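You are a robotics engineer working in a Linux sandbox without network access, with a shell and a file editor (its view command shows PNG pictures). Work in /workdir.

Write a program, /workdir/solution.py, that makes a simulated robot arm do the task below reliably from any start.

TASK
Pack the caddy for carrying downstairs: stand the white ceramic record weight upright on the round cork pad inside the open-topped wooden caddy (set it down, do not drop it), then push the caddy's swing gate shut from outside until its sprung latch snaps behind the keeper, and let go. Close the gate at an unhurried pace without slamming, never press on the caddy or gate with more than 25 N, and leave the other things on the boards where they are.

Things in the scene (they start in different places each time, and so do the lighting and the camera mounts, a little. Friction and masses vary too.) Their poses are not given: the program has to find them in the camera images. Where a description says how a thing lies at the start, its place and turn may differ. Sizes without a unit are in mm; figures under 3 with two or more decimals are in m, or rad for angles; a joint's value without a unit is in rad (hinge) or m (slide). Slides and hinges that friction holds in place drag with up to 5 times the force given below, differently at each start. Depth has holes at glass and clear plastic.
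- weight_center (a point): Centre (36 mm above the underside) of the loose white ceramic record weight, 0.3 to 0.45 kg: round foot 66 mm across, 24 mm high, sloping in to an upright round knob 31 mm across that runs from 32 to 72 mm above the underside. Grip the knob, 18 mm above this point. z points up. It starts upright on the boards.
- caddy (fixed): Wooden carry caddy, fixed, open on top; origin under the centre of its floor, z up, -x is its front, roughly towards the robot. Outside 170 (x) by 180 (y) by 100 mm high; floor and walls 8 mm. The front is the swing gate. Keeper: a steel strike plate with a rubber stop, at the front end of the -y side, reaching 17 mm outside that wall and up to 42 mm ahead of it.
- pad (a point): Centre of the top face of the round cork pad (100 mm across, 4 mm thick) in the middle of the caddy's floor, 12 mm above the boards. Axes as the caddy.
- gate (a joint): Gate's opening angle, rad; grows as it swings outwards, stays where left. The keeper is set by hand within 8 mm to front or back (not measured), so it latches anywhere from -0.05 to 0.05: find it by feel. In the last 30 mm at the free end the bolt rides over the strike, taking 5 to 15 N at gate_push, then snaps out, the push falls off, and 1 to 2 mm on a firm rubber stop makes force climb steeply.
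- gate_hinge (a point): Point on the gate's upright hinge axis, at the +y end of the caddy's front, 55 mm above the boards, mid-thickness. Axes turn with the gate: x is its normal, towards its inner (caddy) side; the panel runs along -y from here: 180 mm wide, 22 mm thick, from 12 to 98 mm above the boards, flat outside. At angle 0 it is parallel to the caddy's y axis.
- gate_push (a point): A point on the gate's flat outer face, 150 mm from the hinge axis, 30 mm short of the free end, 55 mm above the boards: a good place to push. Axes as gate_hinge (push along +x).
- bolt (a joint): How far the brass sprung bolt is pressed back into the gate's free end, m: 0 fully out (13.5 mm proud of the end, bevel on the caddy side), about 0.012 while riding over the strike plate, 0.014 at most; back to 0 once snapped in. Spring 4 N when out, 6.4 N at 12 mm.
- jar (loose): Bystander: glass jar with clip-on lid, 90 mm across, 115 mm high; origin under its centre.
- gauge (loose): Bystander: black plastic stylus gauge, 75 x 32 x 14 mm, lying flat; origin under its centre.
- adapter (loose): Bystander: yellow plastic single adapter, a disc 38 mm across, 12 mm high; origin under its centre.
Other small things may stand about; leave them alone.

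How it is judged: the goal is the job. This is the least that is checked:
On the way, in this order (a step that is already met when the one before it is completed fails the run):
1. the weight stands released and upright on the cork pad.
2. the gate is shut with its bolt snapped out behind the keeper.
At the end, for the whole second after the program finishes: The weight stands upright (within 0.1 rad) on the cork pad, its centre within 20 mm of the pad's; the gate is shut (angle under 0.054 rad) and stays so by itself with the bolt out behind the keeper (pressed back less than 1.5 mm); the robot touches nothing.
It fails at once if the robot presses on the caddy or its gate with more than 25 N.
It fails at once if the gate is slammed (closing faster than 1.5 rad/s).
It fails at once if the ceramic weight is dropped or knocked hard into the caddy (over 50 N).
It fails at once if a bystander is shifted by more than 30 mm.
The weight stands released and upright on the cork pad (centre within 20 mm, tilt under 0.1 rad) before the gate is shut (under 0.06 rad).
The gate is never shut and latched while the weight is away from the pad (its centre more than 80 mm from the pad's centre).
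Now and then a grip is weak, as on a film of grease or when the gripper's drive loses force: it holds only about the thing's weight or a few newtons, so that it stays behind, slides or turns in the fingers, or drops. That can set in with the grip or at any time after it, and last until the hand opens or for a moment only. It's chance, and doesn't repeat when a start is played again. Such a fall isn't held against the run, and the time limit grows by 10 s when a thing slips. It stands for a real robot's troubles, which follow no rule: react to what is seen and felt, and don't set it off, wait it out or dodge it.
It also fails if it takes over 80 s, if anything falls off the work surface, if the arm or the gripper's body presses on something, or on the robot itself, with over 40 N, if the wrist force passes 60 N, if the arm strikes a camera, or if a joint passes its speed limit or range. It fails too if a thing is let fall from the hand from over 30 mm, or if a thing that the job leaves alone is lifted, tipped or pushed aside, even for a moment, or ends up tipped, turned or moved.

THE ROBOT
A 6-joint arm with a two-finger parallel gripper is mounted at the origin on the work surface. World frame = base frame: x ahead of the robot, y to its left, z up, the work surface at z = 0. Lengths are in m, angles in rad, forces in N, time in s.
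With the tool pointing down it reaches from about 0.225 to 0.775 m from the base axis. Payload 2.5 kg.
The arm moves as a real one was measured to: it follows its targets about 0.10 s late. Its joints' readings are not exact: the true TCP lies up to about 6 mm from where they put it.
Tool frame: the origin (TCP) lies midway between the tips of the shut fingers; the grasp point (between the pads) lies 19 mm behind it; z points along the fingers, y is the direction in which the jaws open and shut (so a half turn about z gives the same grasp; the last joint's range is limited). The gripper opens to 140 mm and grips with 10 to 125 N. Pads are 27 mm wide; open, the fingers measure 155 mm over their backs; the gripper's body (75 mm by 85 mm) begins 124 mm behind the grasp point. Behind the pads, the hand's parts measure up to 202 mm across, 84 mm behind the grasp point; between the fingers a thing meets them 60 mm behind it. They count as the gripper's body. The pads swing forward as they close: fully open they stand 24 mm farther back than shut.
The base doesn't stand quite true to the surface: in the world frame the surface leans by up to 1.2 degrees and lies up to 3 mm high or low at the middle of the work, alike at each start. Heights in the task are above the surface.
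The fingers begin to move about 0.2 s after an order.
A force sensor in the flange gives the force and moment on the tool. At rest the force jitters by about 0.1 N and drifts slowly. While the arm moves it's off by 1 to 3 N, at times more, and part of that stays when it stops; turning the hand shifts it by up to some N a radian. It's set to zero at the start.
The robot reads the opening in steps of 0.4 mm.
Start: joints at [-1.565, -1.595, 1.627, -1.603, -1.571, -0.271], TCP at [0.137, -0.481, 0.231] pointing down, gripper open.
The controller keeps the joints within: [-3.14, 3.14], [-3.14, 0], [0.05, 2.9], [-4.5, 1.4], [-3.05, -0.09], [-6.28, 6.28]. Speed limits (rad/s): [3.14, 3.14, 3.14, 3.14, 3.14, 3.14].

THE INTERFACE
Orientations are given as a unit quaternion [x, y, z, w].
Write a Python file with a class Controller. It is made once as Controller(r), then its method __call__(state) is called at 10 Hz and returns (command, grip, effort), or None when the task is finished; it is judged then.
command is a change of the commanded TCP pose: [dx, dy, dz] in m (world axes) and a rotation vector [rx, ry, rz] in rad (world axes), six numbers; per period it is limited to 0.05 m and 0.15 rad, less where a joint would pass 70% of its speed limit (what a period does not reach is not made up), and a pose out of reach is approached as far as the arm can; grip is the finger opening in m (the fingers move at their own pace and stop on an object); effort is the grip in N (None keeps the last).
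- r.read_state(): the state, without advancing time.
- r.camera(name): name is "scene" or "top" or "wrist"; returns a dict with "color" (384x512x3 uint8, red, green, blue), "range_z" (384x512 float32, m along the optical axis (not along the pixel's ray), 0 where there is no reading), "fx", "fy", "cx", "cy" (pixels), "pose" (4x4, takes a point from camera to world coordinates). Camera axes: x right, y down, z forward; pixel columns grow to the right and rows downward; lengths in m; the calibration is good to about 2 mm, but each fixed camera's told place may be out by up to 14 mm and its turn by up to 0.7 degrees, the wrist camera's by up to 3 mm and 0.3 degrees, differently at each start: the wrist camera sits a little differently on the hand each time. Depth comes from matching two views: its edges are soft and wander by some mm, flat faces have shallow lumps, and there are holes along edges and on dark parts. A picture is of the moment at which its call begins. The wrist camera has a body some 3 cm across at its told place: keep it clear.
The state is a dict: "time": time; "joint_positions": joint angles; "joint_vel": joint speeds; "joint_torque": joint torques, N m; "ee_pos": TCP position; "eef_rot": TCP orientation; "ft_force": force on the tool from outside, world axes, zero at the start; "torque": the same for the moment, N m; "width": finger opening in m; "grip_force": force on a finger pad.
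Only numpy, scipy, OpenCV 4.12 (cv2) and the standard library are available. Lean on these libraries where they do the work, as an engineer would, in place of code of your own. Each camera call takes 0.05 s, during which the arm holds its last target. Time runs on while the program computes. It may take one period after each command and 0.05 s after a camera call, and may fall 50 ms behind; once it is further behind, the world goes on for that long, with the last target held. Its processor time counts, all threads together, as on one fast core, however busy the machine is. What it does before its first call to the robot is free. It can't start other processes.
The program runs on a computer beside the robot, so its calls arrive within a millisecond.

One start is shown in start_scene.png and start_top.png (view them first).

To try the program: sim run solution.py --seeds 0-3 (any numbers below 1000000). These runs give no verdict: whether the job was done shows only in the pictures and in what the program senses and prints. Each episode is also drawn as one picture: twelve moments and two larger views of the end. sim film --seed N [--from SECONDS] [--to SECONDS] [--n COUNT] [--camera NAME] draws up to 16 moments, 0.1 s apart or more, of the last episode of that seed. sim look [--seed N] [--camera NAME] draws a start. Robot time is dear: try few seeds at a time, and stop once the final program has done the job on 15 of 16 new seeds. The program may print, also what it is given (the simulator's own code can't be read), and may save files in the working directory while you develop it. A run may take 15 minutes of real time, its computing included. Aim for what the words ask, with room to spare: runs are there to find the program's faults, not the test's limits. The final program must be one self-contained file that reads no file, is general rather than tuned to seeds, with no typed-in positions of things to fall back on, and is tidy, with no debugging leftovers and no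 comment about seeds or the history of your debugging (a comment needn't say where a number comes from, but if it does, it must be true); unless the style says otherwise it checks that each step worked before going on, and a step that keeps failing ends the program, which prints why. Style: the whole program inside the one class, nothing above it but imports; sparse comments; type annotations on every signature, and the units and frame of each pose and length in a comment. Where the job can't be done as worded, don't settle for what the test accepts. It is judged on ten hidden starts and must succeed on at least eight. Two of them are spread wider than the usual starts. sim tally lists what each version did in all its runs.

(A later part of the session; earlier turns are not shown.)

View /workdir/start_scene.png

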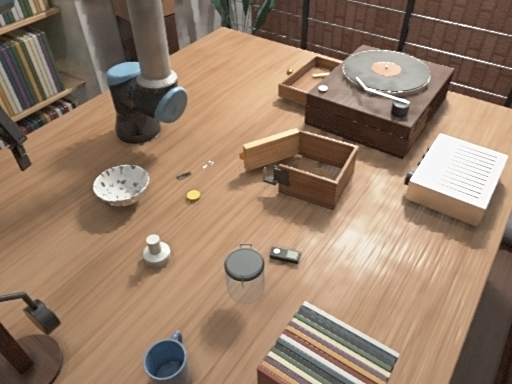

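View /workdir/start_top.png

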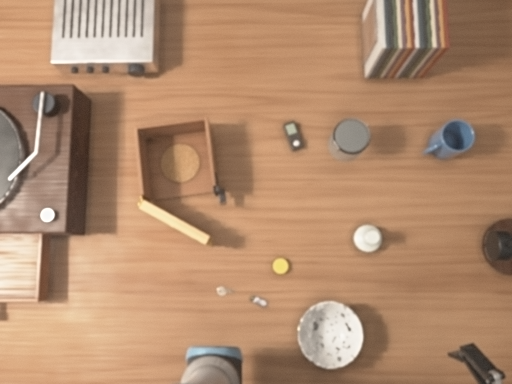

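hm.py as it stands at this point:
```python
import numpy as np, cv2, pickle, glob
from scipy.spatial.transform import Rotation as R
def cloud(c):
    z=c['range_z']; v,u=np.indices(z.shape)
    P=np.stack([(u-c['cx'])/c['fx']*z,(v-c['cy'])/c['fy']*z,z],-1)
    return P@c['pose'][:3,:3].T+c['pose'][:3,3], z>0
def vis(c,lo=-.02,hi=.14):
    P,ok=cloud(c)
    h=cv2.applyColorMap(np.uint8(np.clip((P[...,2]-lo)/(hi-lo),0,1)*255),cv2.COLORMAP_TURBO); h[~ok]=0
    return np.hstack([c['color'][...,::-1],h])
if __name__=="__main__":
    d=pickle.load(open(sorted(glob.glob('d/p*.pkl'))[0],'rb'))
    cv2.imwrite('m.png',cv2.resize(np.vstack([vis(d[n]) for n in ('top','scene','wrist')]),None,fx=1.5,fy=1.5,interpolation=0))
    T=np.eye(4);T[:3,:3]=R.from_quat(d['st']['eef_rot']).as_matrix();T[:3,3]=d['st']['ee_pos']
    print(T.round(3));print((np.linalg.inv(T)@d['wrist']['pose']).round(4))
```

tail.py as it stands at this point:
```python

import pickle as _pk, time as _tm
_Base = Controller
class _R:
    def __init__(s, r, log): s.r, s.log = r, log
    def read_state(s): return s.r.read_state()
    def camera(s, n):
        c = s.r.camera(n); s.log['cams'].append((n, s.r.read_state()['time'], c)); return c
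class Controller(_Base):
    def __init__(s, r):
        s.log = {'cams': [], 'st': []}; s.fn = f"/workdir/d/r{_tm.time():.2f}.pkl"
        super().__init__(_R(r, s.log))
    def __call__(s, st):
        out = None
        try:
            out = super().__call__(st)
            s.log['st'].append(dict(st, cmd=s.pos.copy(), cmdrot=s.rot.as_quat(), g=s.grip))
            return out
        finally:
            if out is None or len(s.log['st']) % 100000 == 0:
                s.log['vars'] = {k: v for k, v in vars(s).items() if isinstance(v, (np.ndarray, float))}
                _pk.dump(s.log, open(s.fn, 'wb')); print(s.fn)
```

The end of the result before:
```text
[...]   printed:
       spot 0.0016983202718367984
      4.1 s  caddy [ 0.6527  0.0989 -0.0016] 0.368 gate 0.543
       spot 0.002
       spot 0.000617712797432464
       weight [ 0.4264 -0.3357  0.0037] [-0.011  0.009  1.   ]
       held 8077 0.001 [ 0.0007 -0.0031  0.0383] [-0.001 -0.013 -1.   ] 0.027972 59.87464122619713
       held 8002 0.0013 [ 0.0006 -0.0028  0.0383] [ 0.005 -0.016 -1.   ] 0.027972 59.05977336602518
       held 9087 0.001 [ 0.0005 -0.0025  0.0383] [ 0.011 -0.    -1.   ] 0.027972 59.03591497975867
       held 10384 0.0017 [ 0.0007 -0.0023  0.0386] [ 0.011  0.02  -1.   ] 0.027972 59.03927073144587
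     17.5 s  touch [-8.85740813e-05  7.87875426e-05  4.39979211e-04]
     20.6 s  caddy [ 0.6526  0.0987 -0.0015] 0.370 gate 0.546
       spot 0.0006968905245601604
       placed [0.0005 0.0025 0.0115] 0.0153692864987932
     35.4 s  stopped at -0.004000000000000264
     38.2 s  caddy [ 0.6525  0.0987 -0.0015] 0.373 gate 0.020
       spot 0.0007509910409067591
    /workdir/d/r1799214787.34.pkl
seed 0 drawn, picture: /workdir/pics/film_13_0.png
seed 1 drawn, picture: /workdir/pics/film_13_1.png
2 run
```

```bash
cd /workdir; sed -i 's/{_tm.time():.2f}/{_tm.time():.6f}/' tail.py; cat > t4.py <<'E'
from hm import *
import sys
L=pickle.load(open(sys.argv[1],'rb')); a,b=map(float,sys.argv[2:4])
for s in L['st']:
    if a<=s['time']<=b:
        K=L['vars']['caddy']; print(round(s['time'],2),((s['ee_pos']-K[:3,3])@K[:3,:3]*1000).round(1),((s['cmd']-K[:3,3])@K[:3,:3]*1000).round(1),(s['ft_force']@K[:3,:3]).round(1),round(s['width'],4),round(s['grip_force'],1))
E
python3 t4.py d/r*.pkl 15 18.5; echo; python3 t4.py d/r*.pkl 24 36.5; python3 -c "
from hm import *
L=pickle.load(open(glob.glob('d/r*.pkl')[0],'rb'))
v=[vis(c) for n,t,c in L['cams'][3:]]
v+= [v[0]*0]*(len(v)%2)
cv2.imwrite('m.png',np.vstack([np.hstack(v[i:i+2]) for i in range(0,len(v),2)]))"
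```

View /workdir/pics/film_13_0.png

View /workdir/m.png

```text
15.07 [-0.7 -0.2 59. ] [-0.4 -0.2 58.2] [-7.2 -4.7 -2.8] 0.028 59.0
15.18 [-0.7 -0.2 58.4] [-0.4 -0.2 57.6] [-7.4 -4.7 -2.8] 0.028 59.0
15.28 [-0.7 -0.2 57.8] [-0.4 -0.2 57. ] [-7.1 -4.8 -3. ] 0.028 59.0
15.38 [-0.7 -0.2 57.2] [-0.4 -0.2 56.4] [-7.  -4.9 -3.1] 0.028 59.0
15.47 [-0.7 -0.2 56.6] [-0.4 -0.2 55.8] [-7.2 -4.9 -3.2] 0.028 59.0
15.57 [-0.7 -0.2 56. ] [-0.4 -0.2 55.2] [-7.1 -5.1 -2.8] 0.028 59.0
15.68 [-0.7 -0.2 55.4] [-0.4 -0.2 54.6] [-6.6 -4.6 -3.1] 0.028 59.0
15.78 [-0.7 -0.2 54.8] [-0.4 -0.2 54. ] [-7.  -4.4 -3.3] 0.028 59.0
15.88 [-0.7 -0.2 54.2] [-0.4 -0.2 53.4] [-7.2 -4.5 -3. ] 0.028 59.0
15.97 [-0.7 -0.2 53.6] [-0.4 -0.2 52.8] [-7.4 -4.1 -3.1] 0.028 59.0
16.07 [-0.7 -0.2 53. ] [-0.4 -0.2 52.2] [-7.2 -4.4 -2.9] 0.028 59.0
16.18 [-0.7 -0.2 52.4] [-0.4 -0.2 51.6] [-7.3 -4.5 -3. ] 0.028 59.0
16.27 [-0.7 -0.2 51.8] [-0.4 -0.2 51. ] [-7.1 -4.6 -2.9] 0.028 59.0
16.38 [-0.7 -0.2 51.2] [-0.4 -0.2 50.4] [-7.5 -4.9 -3.1] 0.028 59.0
16.48 [-0.5 -0.1 50.9] [-0.4 -0.2 50.4] [-8.4 -4.   2.3] 0.028 59.5
16.57 [-0.4 -0.1 50.8] [-0.4 -0.2 50.4] [-9.6 -4.1  5.2] 0.028 59.8
16.68 [-0.4 -0.1 50.8] [-0.4 -0.2 50.4] [-9.6 -4.1  5.3] 0.028 59.8
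16.77 [-0.4 -0.1 50.8] [-0.4 -0.2 50.4] [-9.6 -4.1  5.2] 0.028 59.8
16.88 [-0.4 -0.1 50.8] [-0.4 -0.2 50.4] [-9.7 -4.   5.1] 0.028 59.8
16.98 [-0.4 -0.1 50.8] [-0.4 -0.2 50.4] [-9.7 -4.2  5.1] 0.028 59.8
17.07 [-0.4 -0.1 50.8] [-0.4 -0.2 50.4] [-9.8 -3.9  5. ] 0.028 59.8
17.18 [-0.4 -0.1 50.5] [-0.4 -0.2 50.4] [-7.2 -4.5  0.3] 0.0503 0.0
17.27 [-0.4 -0.2 50.5] [-0.4 -0.2 50.4] [-7.2 -4.5  0.1] 0.0658 0.0
17.38 [-0.4 -0.2 50.5] [-0.4 -0.2 50.4] [-7.1 -4.6  0.2] 0.0662 0.0
17.48 [-0.4 -0.2 50.5] [-0.4 -0.2 50.4] [-7.3 -4.4  0.2] 0.0662 0.0
17.57 [-0.4 -0.2 50.5] [-0.4 -0.2 50.4] [-7.4 -4.8  0.2] 0.0662 0.0
17.68 [-0.4 -0.1 50.5] [-0.4 -0.2 55. ] [-7.2 -4.7  0.1] 0.0662 0.0
17.77 [-0.6 -0.2 51.5] [-0.4 -0.3 67.9] [-7.4 -4.3 -0.7] 0.0662 0.0
17.88 [-0.7 -0.2 57.4] [-0.3 -0.4 87.3] [-7.  -4.1 -2. ] 0.0662 0.0
17.98 [-0.5 -0.3 70.7] [ -0.2  -0.5 110.1] [-8.  -4.2 -0.8] 0.0662 0.0
18.07 [-0.2 -0.4 90.1] [-1.000e-01 -7.000e-01  1.329e+02] [-7.3 -3.7 -0.8] 0.0662 0.0
18.18 [  0.   -0.5 112.6] [ -0.   -0.8 152.3] [-7.3 -5.2 -1.4] 0.0662 0.0
18.27 [  0.2  -0.6 134.6] [  0.   -0.8 165.2] [-6.9 -4.8 -0. ] 0.0662 0.0
18.38 [  0.4  -0.8 152.9] [ 1.000e-01 -9.000e-01  1.697e+02] [-6.8 -3.9  1.3] 0.0662 0.0
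18.48 [  0.4  -0.8 164.7] [ -2.2  -0.8 173.7] [-6.9 -4.4  0.2] 0.0662 0.0

24.09 [-168.6  -49.3   52.3] [-168.5  -49.3   52.3] [-7.2 -4.1 -1.6] 0.0 0.2
24.19 [-168.6  -49.3   52.3] [-169.9  -48.8   52.3] [-7.3 -4.2 -1.6] 0.0 0.2
24.29 [-168.9  -49.1   52.3] [-171.3  -48.2   52.3] [-6.4 -4.3 -1.9] 0.0 0.0
24.39 [-170.1  -48.7   52.3] [-171.3  -48.2   52.3] [-6.7 -4.2 -1.5] 0.0 0.0
24.49 [-171.1  -48.3   52.3] [-171.3  -48.2   52.3] [-6.8 -4.3 -1.6] 0.0 0.0
24.59 [-171.3  -48.2   52.3] [-171.3  -48.2   52.3] [-6.7 -4.1 -1.2] 0.0 0.0
24.69 [-171.3  -48.2   52.3] [-171.3  -48.2   52.3] [-6.8 -4.1 -1.5] 0.0 0.0
24.79 [-171.3  -48.2   52.3] [-171.3  -48.2   52.3] [-6.8 -4.3 -1.6] 0.0 0.0
24.89 [-171.4  -48.2   52.3] [-170.8  -48.4   52.3] [-6.7 -4.  -1.6] 0.0 0.0
25.04 [-171.2  -48.3   52.3] [-170.2  -48.7   52.3] [-6.8 -4.3 -1.6] 0.0 0.0
25.14 [-170.7  -48.5   52.3] [-169.7  -48.9   52.3] [-6.8 -4.3 -1.6] 0.0 0.0
25.24 [-170.2  -48.7   52.3] [-169.1  -49.1   52.3] [-6.7 -4.4 -1.5] 0.0 0.0
25.34 [-169.6  -48.9   52.3] [-168.5  -49.3   52.3] [-7.2 -4.  -1.7] 0.0 0.0
25.44 [-169.   -49.1   52.3] [-168.   -49.5   52.3] [-6.9 -4.  -1.7] 0.0 0.0
25.54 [-168.5  -49.3   52.3] [-167.4  -49.7   52.3] [-7.4 -4.  -1.4] -0.0 0.2
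25.64 [-167.9  -49.5   52.3] [-166.8  -49.9   52.3] [-7.4 -3.9 -1.5] -0.0 0.2
25.74 [-167.4  -49.7   52.3] [-166.3  -50.1   52.3] [-7.3 -3.8 -1. ] -0.0 0.2
25.84 [-166.8  -49.9   52.3] [-165.7  -50.3   52.3] [-7.5 -4.1 -1.1] -0.0 0.2
25.94 [-166.2  -50.1   52.3] [-165.1  -50.5   52.3] [-7.2 -4.1 -1.3] -0.0 0.2
26.04 [-165.7  -50.3   52.3] [-164.5  -50.7   52.3] [-7.4 -4.2 -0.8] -0.0 0.2
26.14 [-165.1  -50.5   52.3] [-164.   -50.8   52.3] [-7.1 -4.2 -1.5] -0.0 0.2
26.24 [-164.5  -50.7   52.3] [-163.4  -51.    52.3] [-7.7 -4.3 -1.2] -0.0 0.2
26.34 [-163.9  -50.9   52.3] [-162.8  -51.2   52.3] [-7.4 -4.4 -1.6] 0.0 0.2
26.44 [-163.4  -51.1   52.3] [-162.3  -51.4   52.3] [-7.4 -4.4 -1.4] 0.0 0.2
26.54 [-162.8  -51.2   52.3] [-161.7  -51.6   52.3] [-7.5 -4.1 -1.3] 0.0 0.2
26.64 [-162.2  -51.4   52.3] [-161.1  -51.7   52.3] [-7.6 -4.3 -1.6] 0.0 0.2
26.74 [-161.6  -51.6   52.3] [-160.5  -51.9   52.3] [-7.7 -4.4 -1.5] 0.0 0.2
26.84 [-161.1  -51.8   52.3] [-160.   -52.1   52.3] [-7.7 -4.6 -1.3] 0.0 0.2
26.94 [-160.5  -52.    52.3] [-159.4  -52.3   52.3] [-7.7 -4.2 -1.4] 0.0 0.2
27.04 [-159.9  -52.1   52.3] [-158.8  -52.4   52.3] [-7.5 -4.4 -1.1] 0.0 0.2
27.14 [-159.3  -52.3   52.3] [-158.2  -52.6   52.3] [-7.3 -4.4 -1.6] 0.0 0.2
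27.24 [-158.8  -52.5   52.3] [-157.6  -52.8   52.3] [-7.5 -3.9 -1.3] 0.0 0.2
27.34 [-158.2  -52.6   52.3] [-157.1  -52.9   52.3] [-7.3 -4.  -1.4] 0.0 0.2
27.44 [-157.6  -52.8   52.3] [-156.5  -53.1   52.3] [-7.5 -4.1 -1.2] 0.0 0.2
27.54 [-157.   -53.    52.3] [-155.9  -53.2   52.3] [-7.3 -4.1 -1.3] 0.0 0.2
27.64 [-156.4  -53.1   52.3] [-155.3  -53.4   52.3] [-7.8 -4.2 -1.3] 0.0 0.2
27.74 [-155.9  -53.3   52.3] [-154.7  -53.5   52.3] [-7.6 -4.4 -1.4] 0.0 0.2
27.84 [-155.3  -53.4   52.3] [-154.2  -53.7   52.3] [-7.8 -4.3 -1.3] 0.0 0.2
27.94 [-154.7  -53.6   52.3] [-153.6  -53.8   52.3] [-7.8 -4.6 -1.3] 0.0 0.2
28.04 [-154.1  -53.7   52.3] [-153.   -54.    52.3] [-7.6 -4.4 -1. ] 0.0 0.2
28.14 [-153.5  -53.9   52.3] [-152.4  -54.1   52.3] [-7.6 -4.  -1.5] 0.0 0.2
28.24 [-152.9  -54.    52.3] [-151.8  -54.3   52.3] [-7.8 -4.4 -1.6] 0.0 0.2
28.34 [-152.4  -54.2   52.3] [-151.2  -54.4   52.3] [-7.6 -4.1 -1.1] 0.0 0.2
28.44 [-151.8  -54.3   52.3] [-150.6  -54.5   52.3] [-7.5 -4.4 -1.3] 0.0 0.2
28.54 [-151.2  -54.4   52.3] [-150.1  -54.7   52.3] [-7.2 -4.5 -1.5] 0.0 0.2
28.64 [-150.6  -54.6   52.3] [-149.5  -54.8   52.3] [-7.4 -4.3 -1.4] 0.0 0.2
28.74 [-150.   -54.7   52.3] [-148.9  -54.9   52.3] [-7.6 -4.1 -1.3] 0.0 0.2
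28.84 [-149.4  -54.8   52.3] [-148.3  -55.    52.3] [-7.6 -4.  -1.6] 0.0 0.2
28.94 [-148.8  -55.    52.3] [-147.7  -55.2   52.3] [-7.4 -4.1 -1. ] 0.0 0.2
29.04 [-148.3  -55.1   52.3] [-147.1  -55.3   52.3] [-7.6 -4.3 -1.4] 0.0 0.2
29.14 [-147.7  -55.2   52.3] [-146.5  -55.4   52.3] [-7.2 -4.6 -1.2] 0.0 0.2
29.24 [-147.1  -55.3   52.3] [-145.9  -55.5   52.3] [-7.5 -4.7 -1.5] 0.0 0.2
29.34 [-146.5  -55.4   52.3] [-145.3  -55.6   52.3] [-7.6 -4.3 -1.2] 0.0 0.2
29.44 [-145.9  -55.6   52.3] [-144.7  -55.7   52.3] [-7.6 -4.4 -1.6] 0.0 0.2
29.54 [-145.3  -55.7   52.3] [-144.2  -55.8   52.3] [-7.8 -4.2 -1.5] 0.0 0.2
29.64 [-144.7  -55.8   52.3] [-143.6  -56.    52.3] [-7.5 -4.3 -1.9] 0.0 0.2
29.74 [-144.1  -55.9   52.3] [-143.   -56.1   52.3] [-7.3 -4.1 -1.5] 0.0 0.2
29.84 [-143.5  -56.    52.3] [-142.4  -56.2   52.3] [-7.5 -4.5 -1.4] 0.0 0.2
29.94 [-142.9  -56.1   52.3] [-141.8  -56.3   52.3] [-7.6 -4.2 -1.5] 0.0 0.2
30.04 [-142.3  -56.2   52.3] [-141.2  -56.4   52.3] [-7.6 -4.7 -1.3] 0.0 0.2
30.14 [-141.7  -56.3   52.3] [-140.6  -56.4   52.3] [-7.5 -4.4 -1.1] 0.0 0.2
30.24 [-141.2  -56.4   52.3] [-140.3  -56.5   52.3] [-8.4 -4.5 -0.9] 0.0 0.7
30.34 [-140.9  -56.5   52.2] [-140.   -56.5   52.3] [-12.1  -4.2   2.2] 0.0 2.6
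30.44 [-140.6  -56.5   52.2] [-139.7  -56.6   52.3] [-12.4  -4.4   2.6] 0.0 2.7
30.54 [-140.3  -56.6   52.2] [-139.4  -56.6   52.3] [-12.5  -4.4   2.6] 0.0 2.8
30.64 [-140.   -56.6   52.2] [-139.1  -56.7   52.3] [-12.7  -4.4   2.6] 0.0 2.8
30.74 [-139.7  -56.7   52.2] [-138.8  -56.7   52.3] [-13.1  -4.2   2.9] 0.0 2.9
30.84 [-139.4  -56.7   52.2] [-138.5  -56.8   52.3] [-12.8  -4.4   3. ] 0.0 2.9
30.94 [-139.1  -56.7   52.2] [-138.2  -56.8   52.3] [-13.2  -4.9   3.3] 0.0 2.9
31.04 [-138.8  -56.8   52.2] [-137.9  -56.8   52.3] [-13.   -4.7   3. ] 0.0 3.0
31.14 [-138.5  -56.8   52.2] [-137.6  -56.9   52.3] [-13.2  -4.6   3.3] 0.0 3.0
31.24 [-138.2  -56.9   52.2] [-137.3  -56.9   52.3] [-13.1  -4.5   3. ] 0.0 3.1
31.34 [-137.9  -56.9   52.2] [-137.   -57.    52.3] [-13.3  -4.8   3.3] 0.0 3.1
31.44 [-137.7  -57.    52.2] [-136.7  -57.    52.3] [-13.3  -4.8   3.4] 0.0 3.1
31.54 [-137.3  -57.    52.2] [-136.4  -57.    52.3] [-13.5  -4.7   3.6] 0.0 3.2
31.64 [-137.1  -57.1   52.2] [-136.1  -57.1   52.3] [-13.8  -4.9   3.5] 0.0 3.2
31.74 [-136.7  -57.1   52.2] [-135.8  -57.1   52.3] [-13.8  -4.7   3.7] 0.0 3.3
31.84 [-136.4  -57.2   52.3] [-135.5  -57.2   52.3] [-13.9  -4.8   3.6] 0.0 3.3
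31.94 [-136.2  -57.2   52.2] [-135.2  -57.2   52.3] [-13.7  -4.8   3.6] 0.0 3.3
32.04 [-135.9  -57.2   52.2] [-134.9  -57.2   52.3] [-13.7  -4.7   3.7] 0.0 3.4
32.14 [-135.6  -57.3   52.2] [-134.6  -57.3   52.3] [-14.   -5.1   4.1] 0.0 3.4
32.24 [-135.3  -57.3   52.2] [-134.3  -57.3   52.3] [-14.1  -4.9   3.8] 0.0 3.5
32.34 [-135.   -57.4   52.3] [-134.   -57.3   52.3] [-14.2  -5.1   4. ] 0.0 3.5
32.44 [-134.7  -57.4   52.3] [-133.7  -57.4   52.3] [-14.4  -5.    4.2] 0.0 3.6
32.54 [-134.4  -57.4   52.3] [-133.4  -57.4   52.3] [-14.6  -5.1   4.3] 0.0 3.6
32.64 [-134.1  -57.5   52.2] [-133.1  -57.4   52.3] [-14.5  -5.6   4.6] 0.0 3.6
32.74 [-133.8  -57.5   52.3] [-132.8  -57.5   52.3] [-14.6  -5.    4.5] 0.0 3.7
32.84 [-133.5  -57.6   52.2] [-132.5  -57.5   52.3] [-14.8  -5.3   4.5] 0.0 3.7
32.94 [-133.2  -57.6   52.3] [-132.2  -57.5   52.3] [-15.2  -5.4   4.6] 0.0 3.8
33.04 [-132.9  -57.6   52.2] [-131.9  -57.5   52.3] [-15.1  -5.4   4.7] 0.0 3.8
33.14 [-132.6  -57.7   52.2] [-131.6  -57.6   52.3] [-15.   -5.2   4.8] 0.0 3.9
33.24 [-132.3  -57.7   52.3] [-131.3  -57.6   52.3] [-14.9  -5.2   4.7] 0.0 3.9
33.34 [-132.   -57.7   52.2] [-131.   -57.6   52.3] [-14.9  -5.3   5. ] 0.0 3.9
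33.44 [-131.7  -57.7   52.2] [-130.7  -57.7   52.3] [-15.1  -5.3   5.1] 0.0 4.0
33.54 [-131.4  -57.8   52.3] [-130.4  -57.7   52.3] [-15.5  -5.4   4.9] 0.0 4.0
33.64 [-131.1  -57.8   52.3] [-130.1  -57.7   52.3] [-15.3  -5.3   4.8] 0.0 4.1
33.74 [-130.8  -57.8   52.2] [-129.8  -57.7   52.3] [-15.6  -5.6   4.6] 0.0 4.1
33.84 [-130.5  -57.9   52.2] [-129.5  -57.8   52.3] [-15.3  -5.5   5. ] 0.0 4.2
33.94 [-130.3  -57.9   52.2] [-129.2  -57.8   52.3] [-15.7  -5.6   5.2] 0.0 4.2
34.04 [-130.   -57.9   52.2] [-128.9  -57.8   52.3] [-15.5  -5.7   5.4] 0.0 4.3
34.14 [-129.7  -58.    52.2] [-128.6  -57.8   52.3] [-15.8  -5.9   5.4] 0.0 4.3
34.24 [-129.4  -58.    52.2] [-128.3  -57.9   52.3] [-15.9  -5.7   5.5] 0.0 4.4
34.34 [-129.1  -58.    52.2] [-128.   -57.9   52.3] [-15.7  -5.6   5.4] 0.0 4.4
34.44 [-128.8  -58.    52.2] [-127.7  -57.9   52.3] [-15.9  -6.    5.4] 0.0 4.4
34.54 [-128.5  -58.1   52.2] [-127.4  -57.9   52.3] [-16.3  -5.6   6. ] 0.0 4.5
34.64 [-128.2  -58.1   52.2] [-127.1  -57.9   52.3] [-16.2  -5.9   5.8] 0.0 4.5
34.74 [-127.9  -58.1   52.2] [-126.8  -58.    52.3] [-16.3  -5.6   6.2] 0.0 4.6
34.84 [-127.6  -58.1   52.2] [-126.5  -58.    52.3] [-16.5  -5.9   5.9] 0.0 4.6
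34.94 [-127.3  -58.1   52.2] [-126.2  -58.    52.3] [-16.4  -5.9   5.7] -0.0 4.7
35.04 [-127.   -58.2   52.2] [-125.9  -58.    52.3] [-16.5  -5.6   5.9] -0.0 4.7
35.14 [-126.5  -58.1   52.3] [-125.6  -58.    52.3] [-9.6 -5.5 -1.4] -0.0 1.5
35.24 [-126.1  -58.2   52.2] [-125.3  -58.    52.3] [-9.6 -5.7 -0.4] -0.0 1.3
35.34 [-125.8  -58.2   52.2] [-125.   -58.1   52.3] [-9.7 -5.6 -0.2] -0.0 1.3
35.44 [-125.5  -58.2   52.2] [-124.7  -58.1   52.3] [-9.7 -5.9 -0.6] -0.0 1.3
35.54 [-125.2  -58.2   52.2] [-124.4  -58.1   52.3] [-9.6 -5.9 -0.5] -0.0 1.3
35.64 [-124.9  -58.2   52.2] [-124.1  -58.1   52.3] [-9.4 -5.7 -0.4] -0.0 1.3
35.74 [-124.4  -58.1   52.3] [-123.8  -58.1   52.3] [-7.7 -4.7 -2. ] -0.0 0.2
35.84 [-124.2  -58.1   52.3] [-123.5  -58.1   52.3] [-7.8 -4.5 -1.5] -0.0 0.2
35.94 [-123.9  -58.2   52.3] [-123.2  -58.1   52.3] [-7.8 -4.8 -1.5] -0.0 0.2
36.04 [-123.6  -58.2   52.3] [-122.9  -58.1   52.3] [-8.7 -4.7 -0.7] -0.0 0.7
36.14 [-123.4  -58.2   52.2] [-122.6  -58.2   52.3] [-10.7  -4.6   0.4] -0.0 1.7
36.24 [-123.3  -58.2   52.2] [-122.3  -58.2   52.3] [-13.1  -4.7   2.5] -0.0 3.0
36.34 [-123.1  -58.2   52.1] [-122.   -58.2   52.3] [-16.   -4.6   4.6] -0.0 4.5
36.44 [-123.   -58.2   52.1] [-121.7  -58.2   52.3] [-19.5  -4.6   7.2] -0.0 6.1
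```

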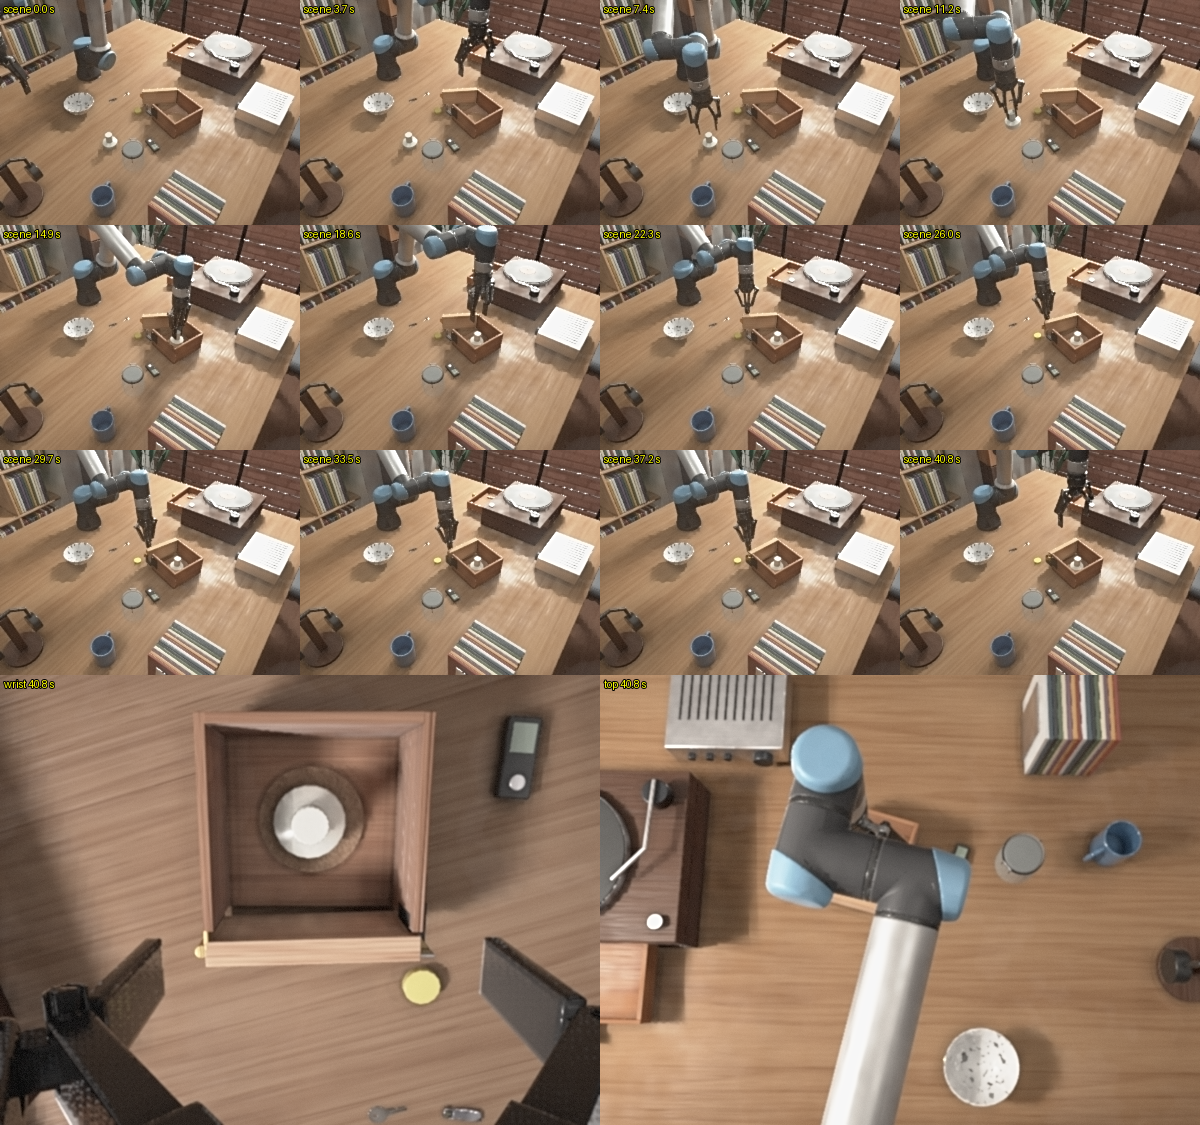

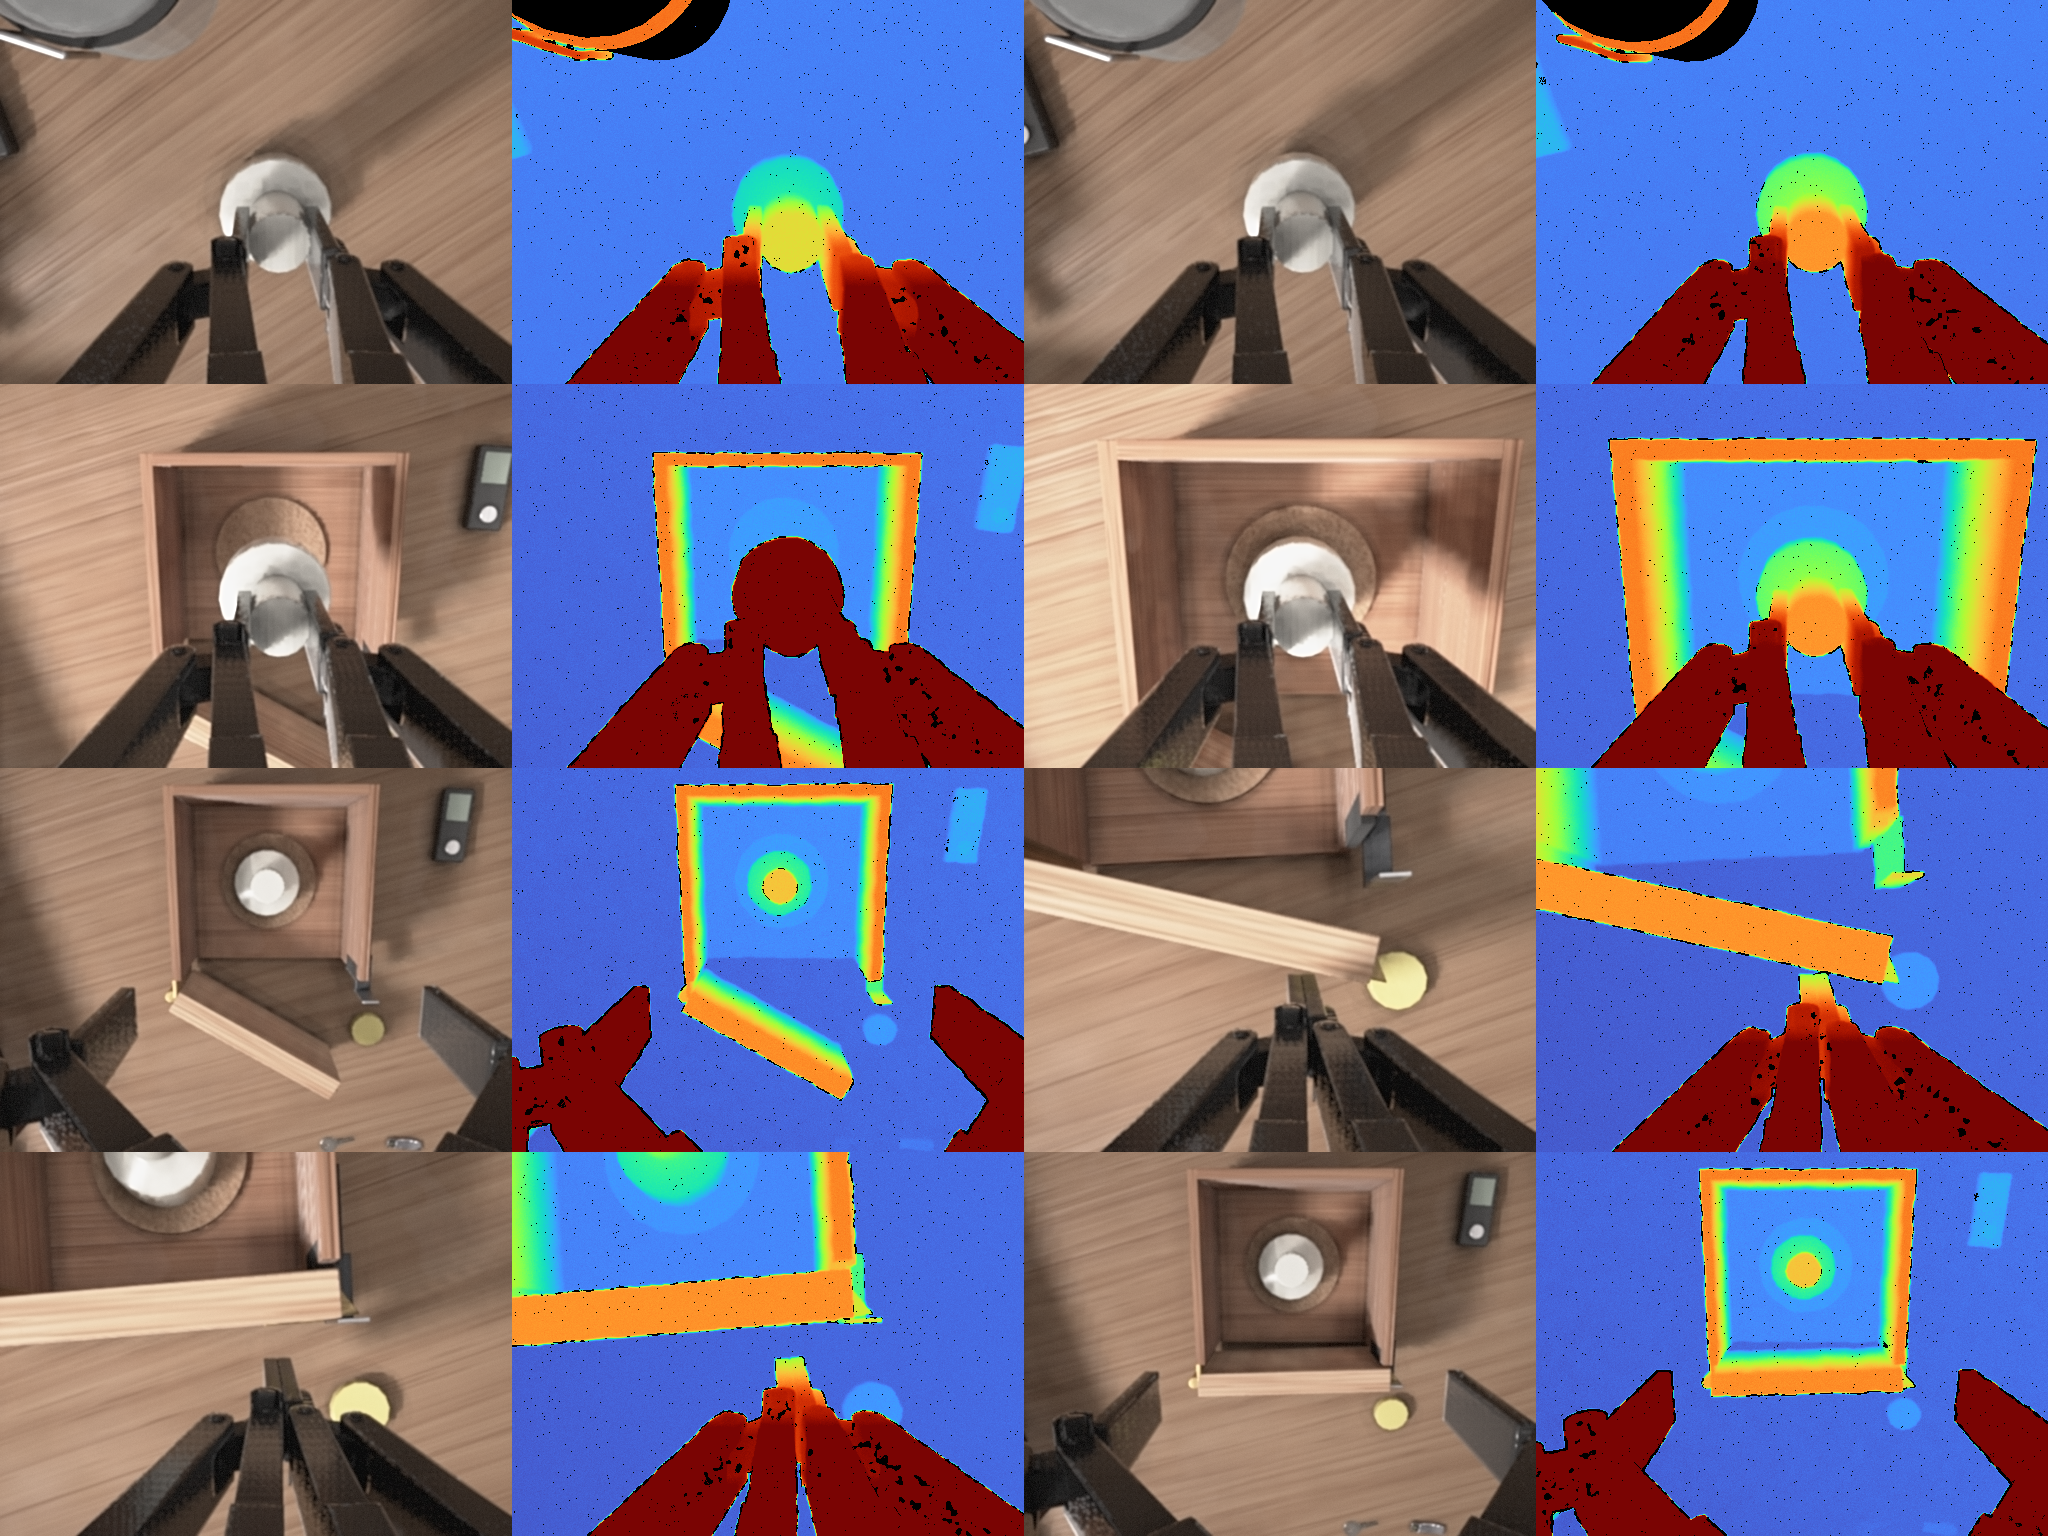

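```bash
cd /workdir; cat > t5.py <<'E'
from hm import *
L=pickle.load(open(glob.glob('d/r*.pkl')[0],'rb'))
for i in (2,5,8):
    n,t,c=L['cams'][i]; s=min(L['st'],key=lambda s:abs(s['time']-t+.05)); P,ok=cloud(c)
    q=(P[ok]-s['ee_pos'])@R.from_quat(s['eef_rot']).as_matrix(); print(t,s['width'])
    for d in np.arange(0,.15,.015):
        k=q[(-q[:,2]>d)&(-q[:,2]<d+.015)]
        if len(k)>20: print('  ',round(d,3),np.percentile(k[:,0],99).round(3),np.percentile(k[:,1],[.5,99.5]).round(3))
E
python3 t5.py
```

```text
6.175 0.13986
   0.0 0.005 [-0.144  0.121]
   0.015 0.011 [-0.133  0.098]
   0.03 0.011 [-0.092  0.092]
   0.045 0.011 [-0.078  0.087]
   0.06 0.012 [-0.101  0.081]
   0.075 0.012 [-0.094  0.078]
   0.09 0.017 [-0.092  0.075]
   0.105 0.011 [-0.088  0.066]
   0.12 0.011 [-0.08   0.058]
   0.135 0.015 [-0.053  0.05 ]
12.625 0.027972
   0.0 0.016 [-0.038  0.036]
   0.015 0.016 [-0.045  0.061]
   0.03 0.015 [-0.036  0.029]
   0.045 0.013 [-0.08   0.056]
   0.06 0.017 [-0.047  0.049]
   0.075 0.015 [-0.046  0.048]
   0.09 0.01 [-0.051  0.049]
   0.105 0.011 [-0.052  0.052]
   0.12 0.011 [-0.052  0.052]
   0.135 0.016 [-0.053  0.049]
24.9417 0.0
   0.0 0.113 [-0.142  0.056]
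   0.015 0.111 [-0.128  0.041]
   0.03 0.067 [-0.125  0.031]
   0.045 0.013 [-0.077  0.097]
   0.06 0.017 [-0.043  0.058]
   0.075 0.014 [-0.035  0.037]
   0.09 0.01 [-0.04   0.041]
   0.105 0.011 [-0.042  0.045]
   0.12 0.011 [-0.046  0.047]
   0.135 0.016 [-0.049  0.048]
```

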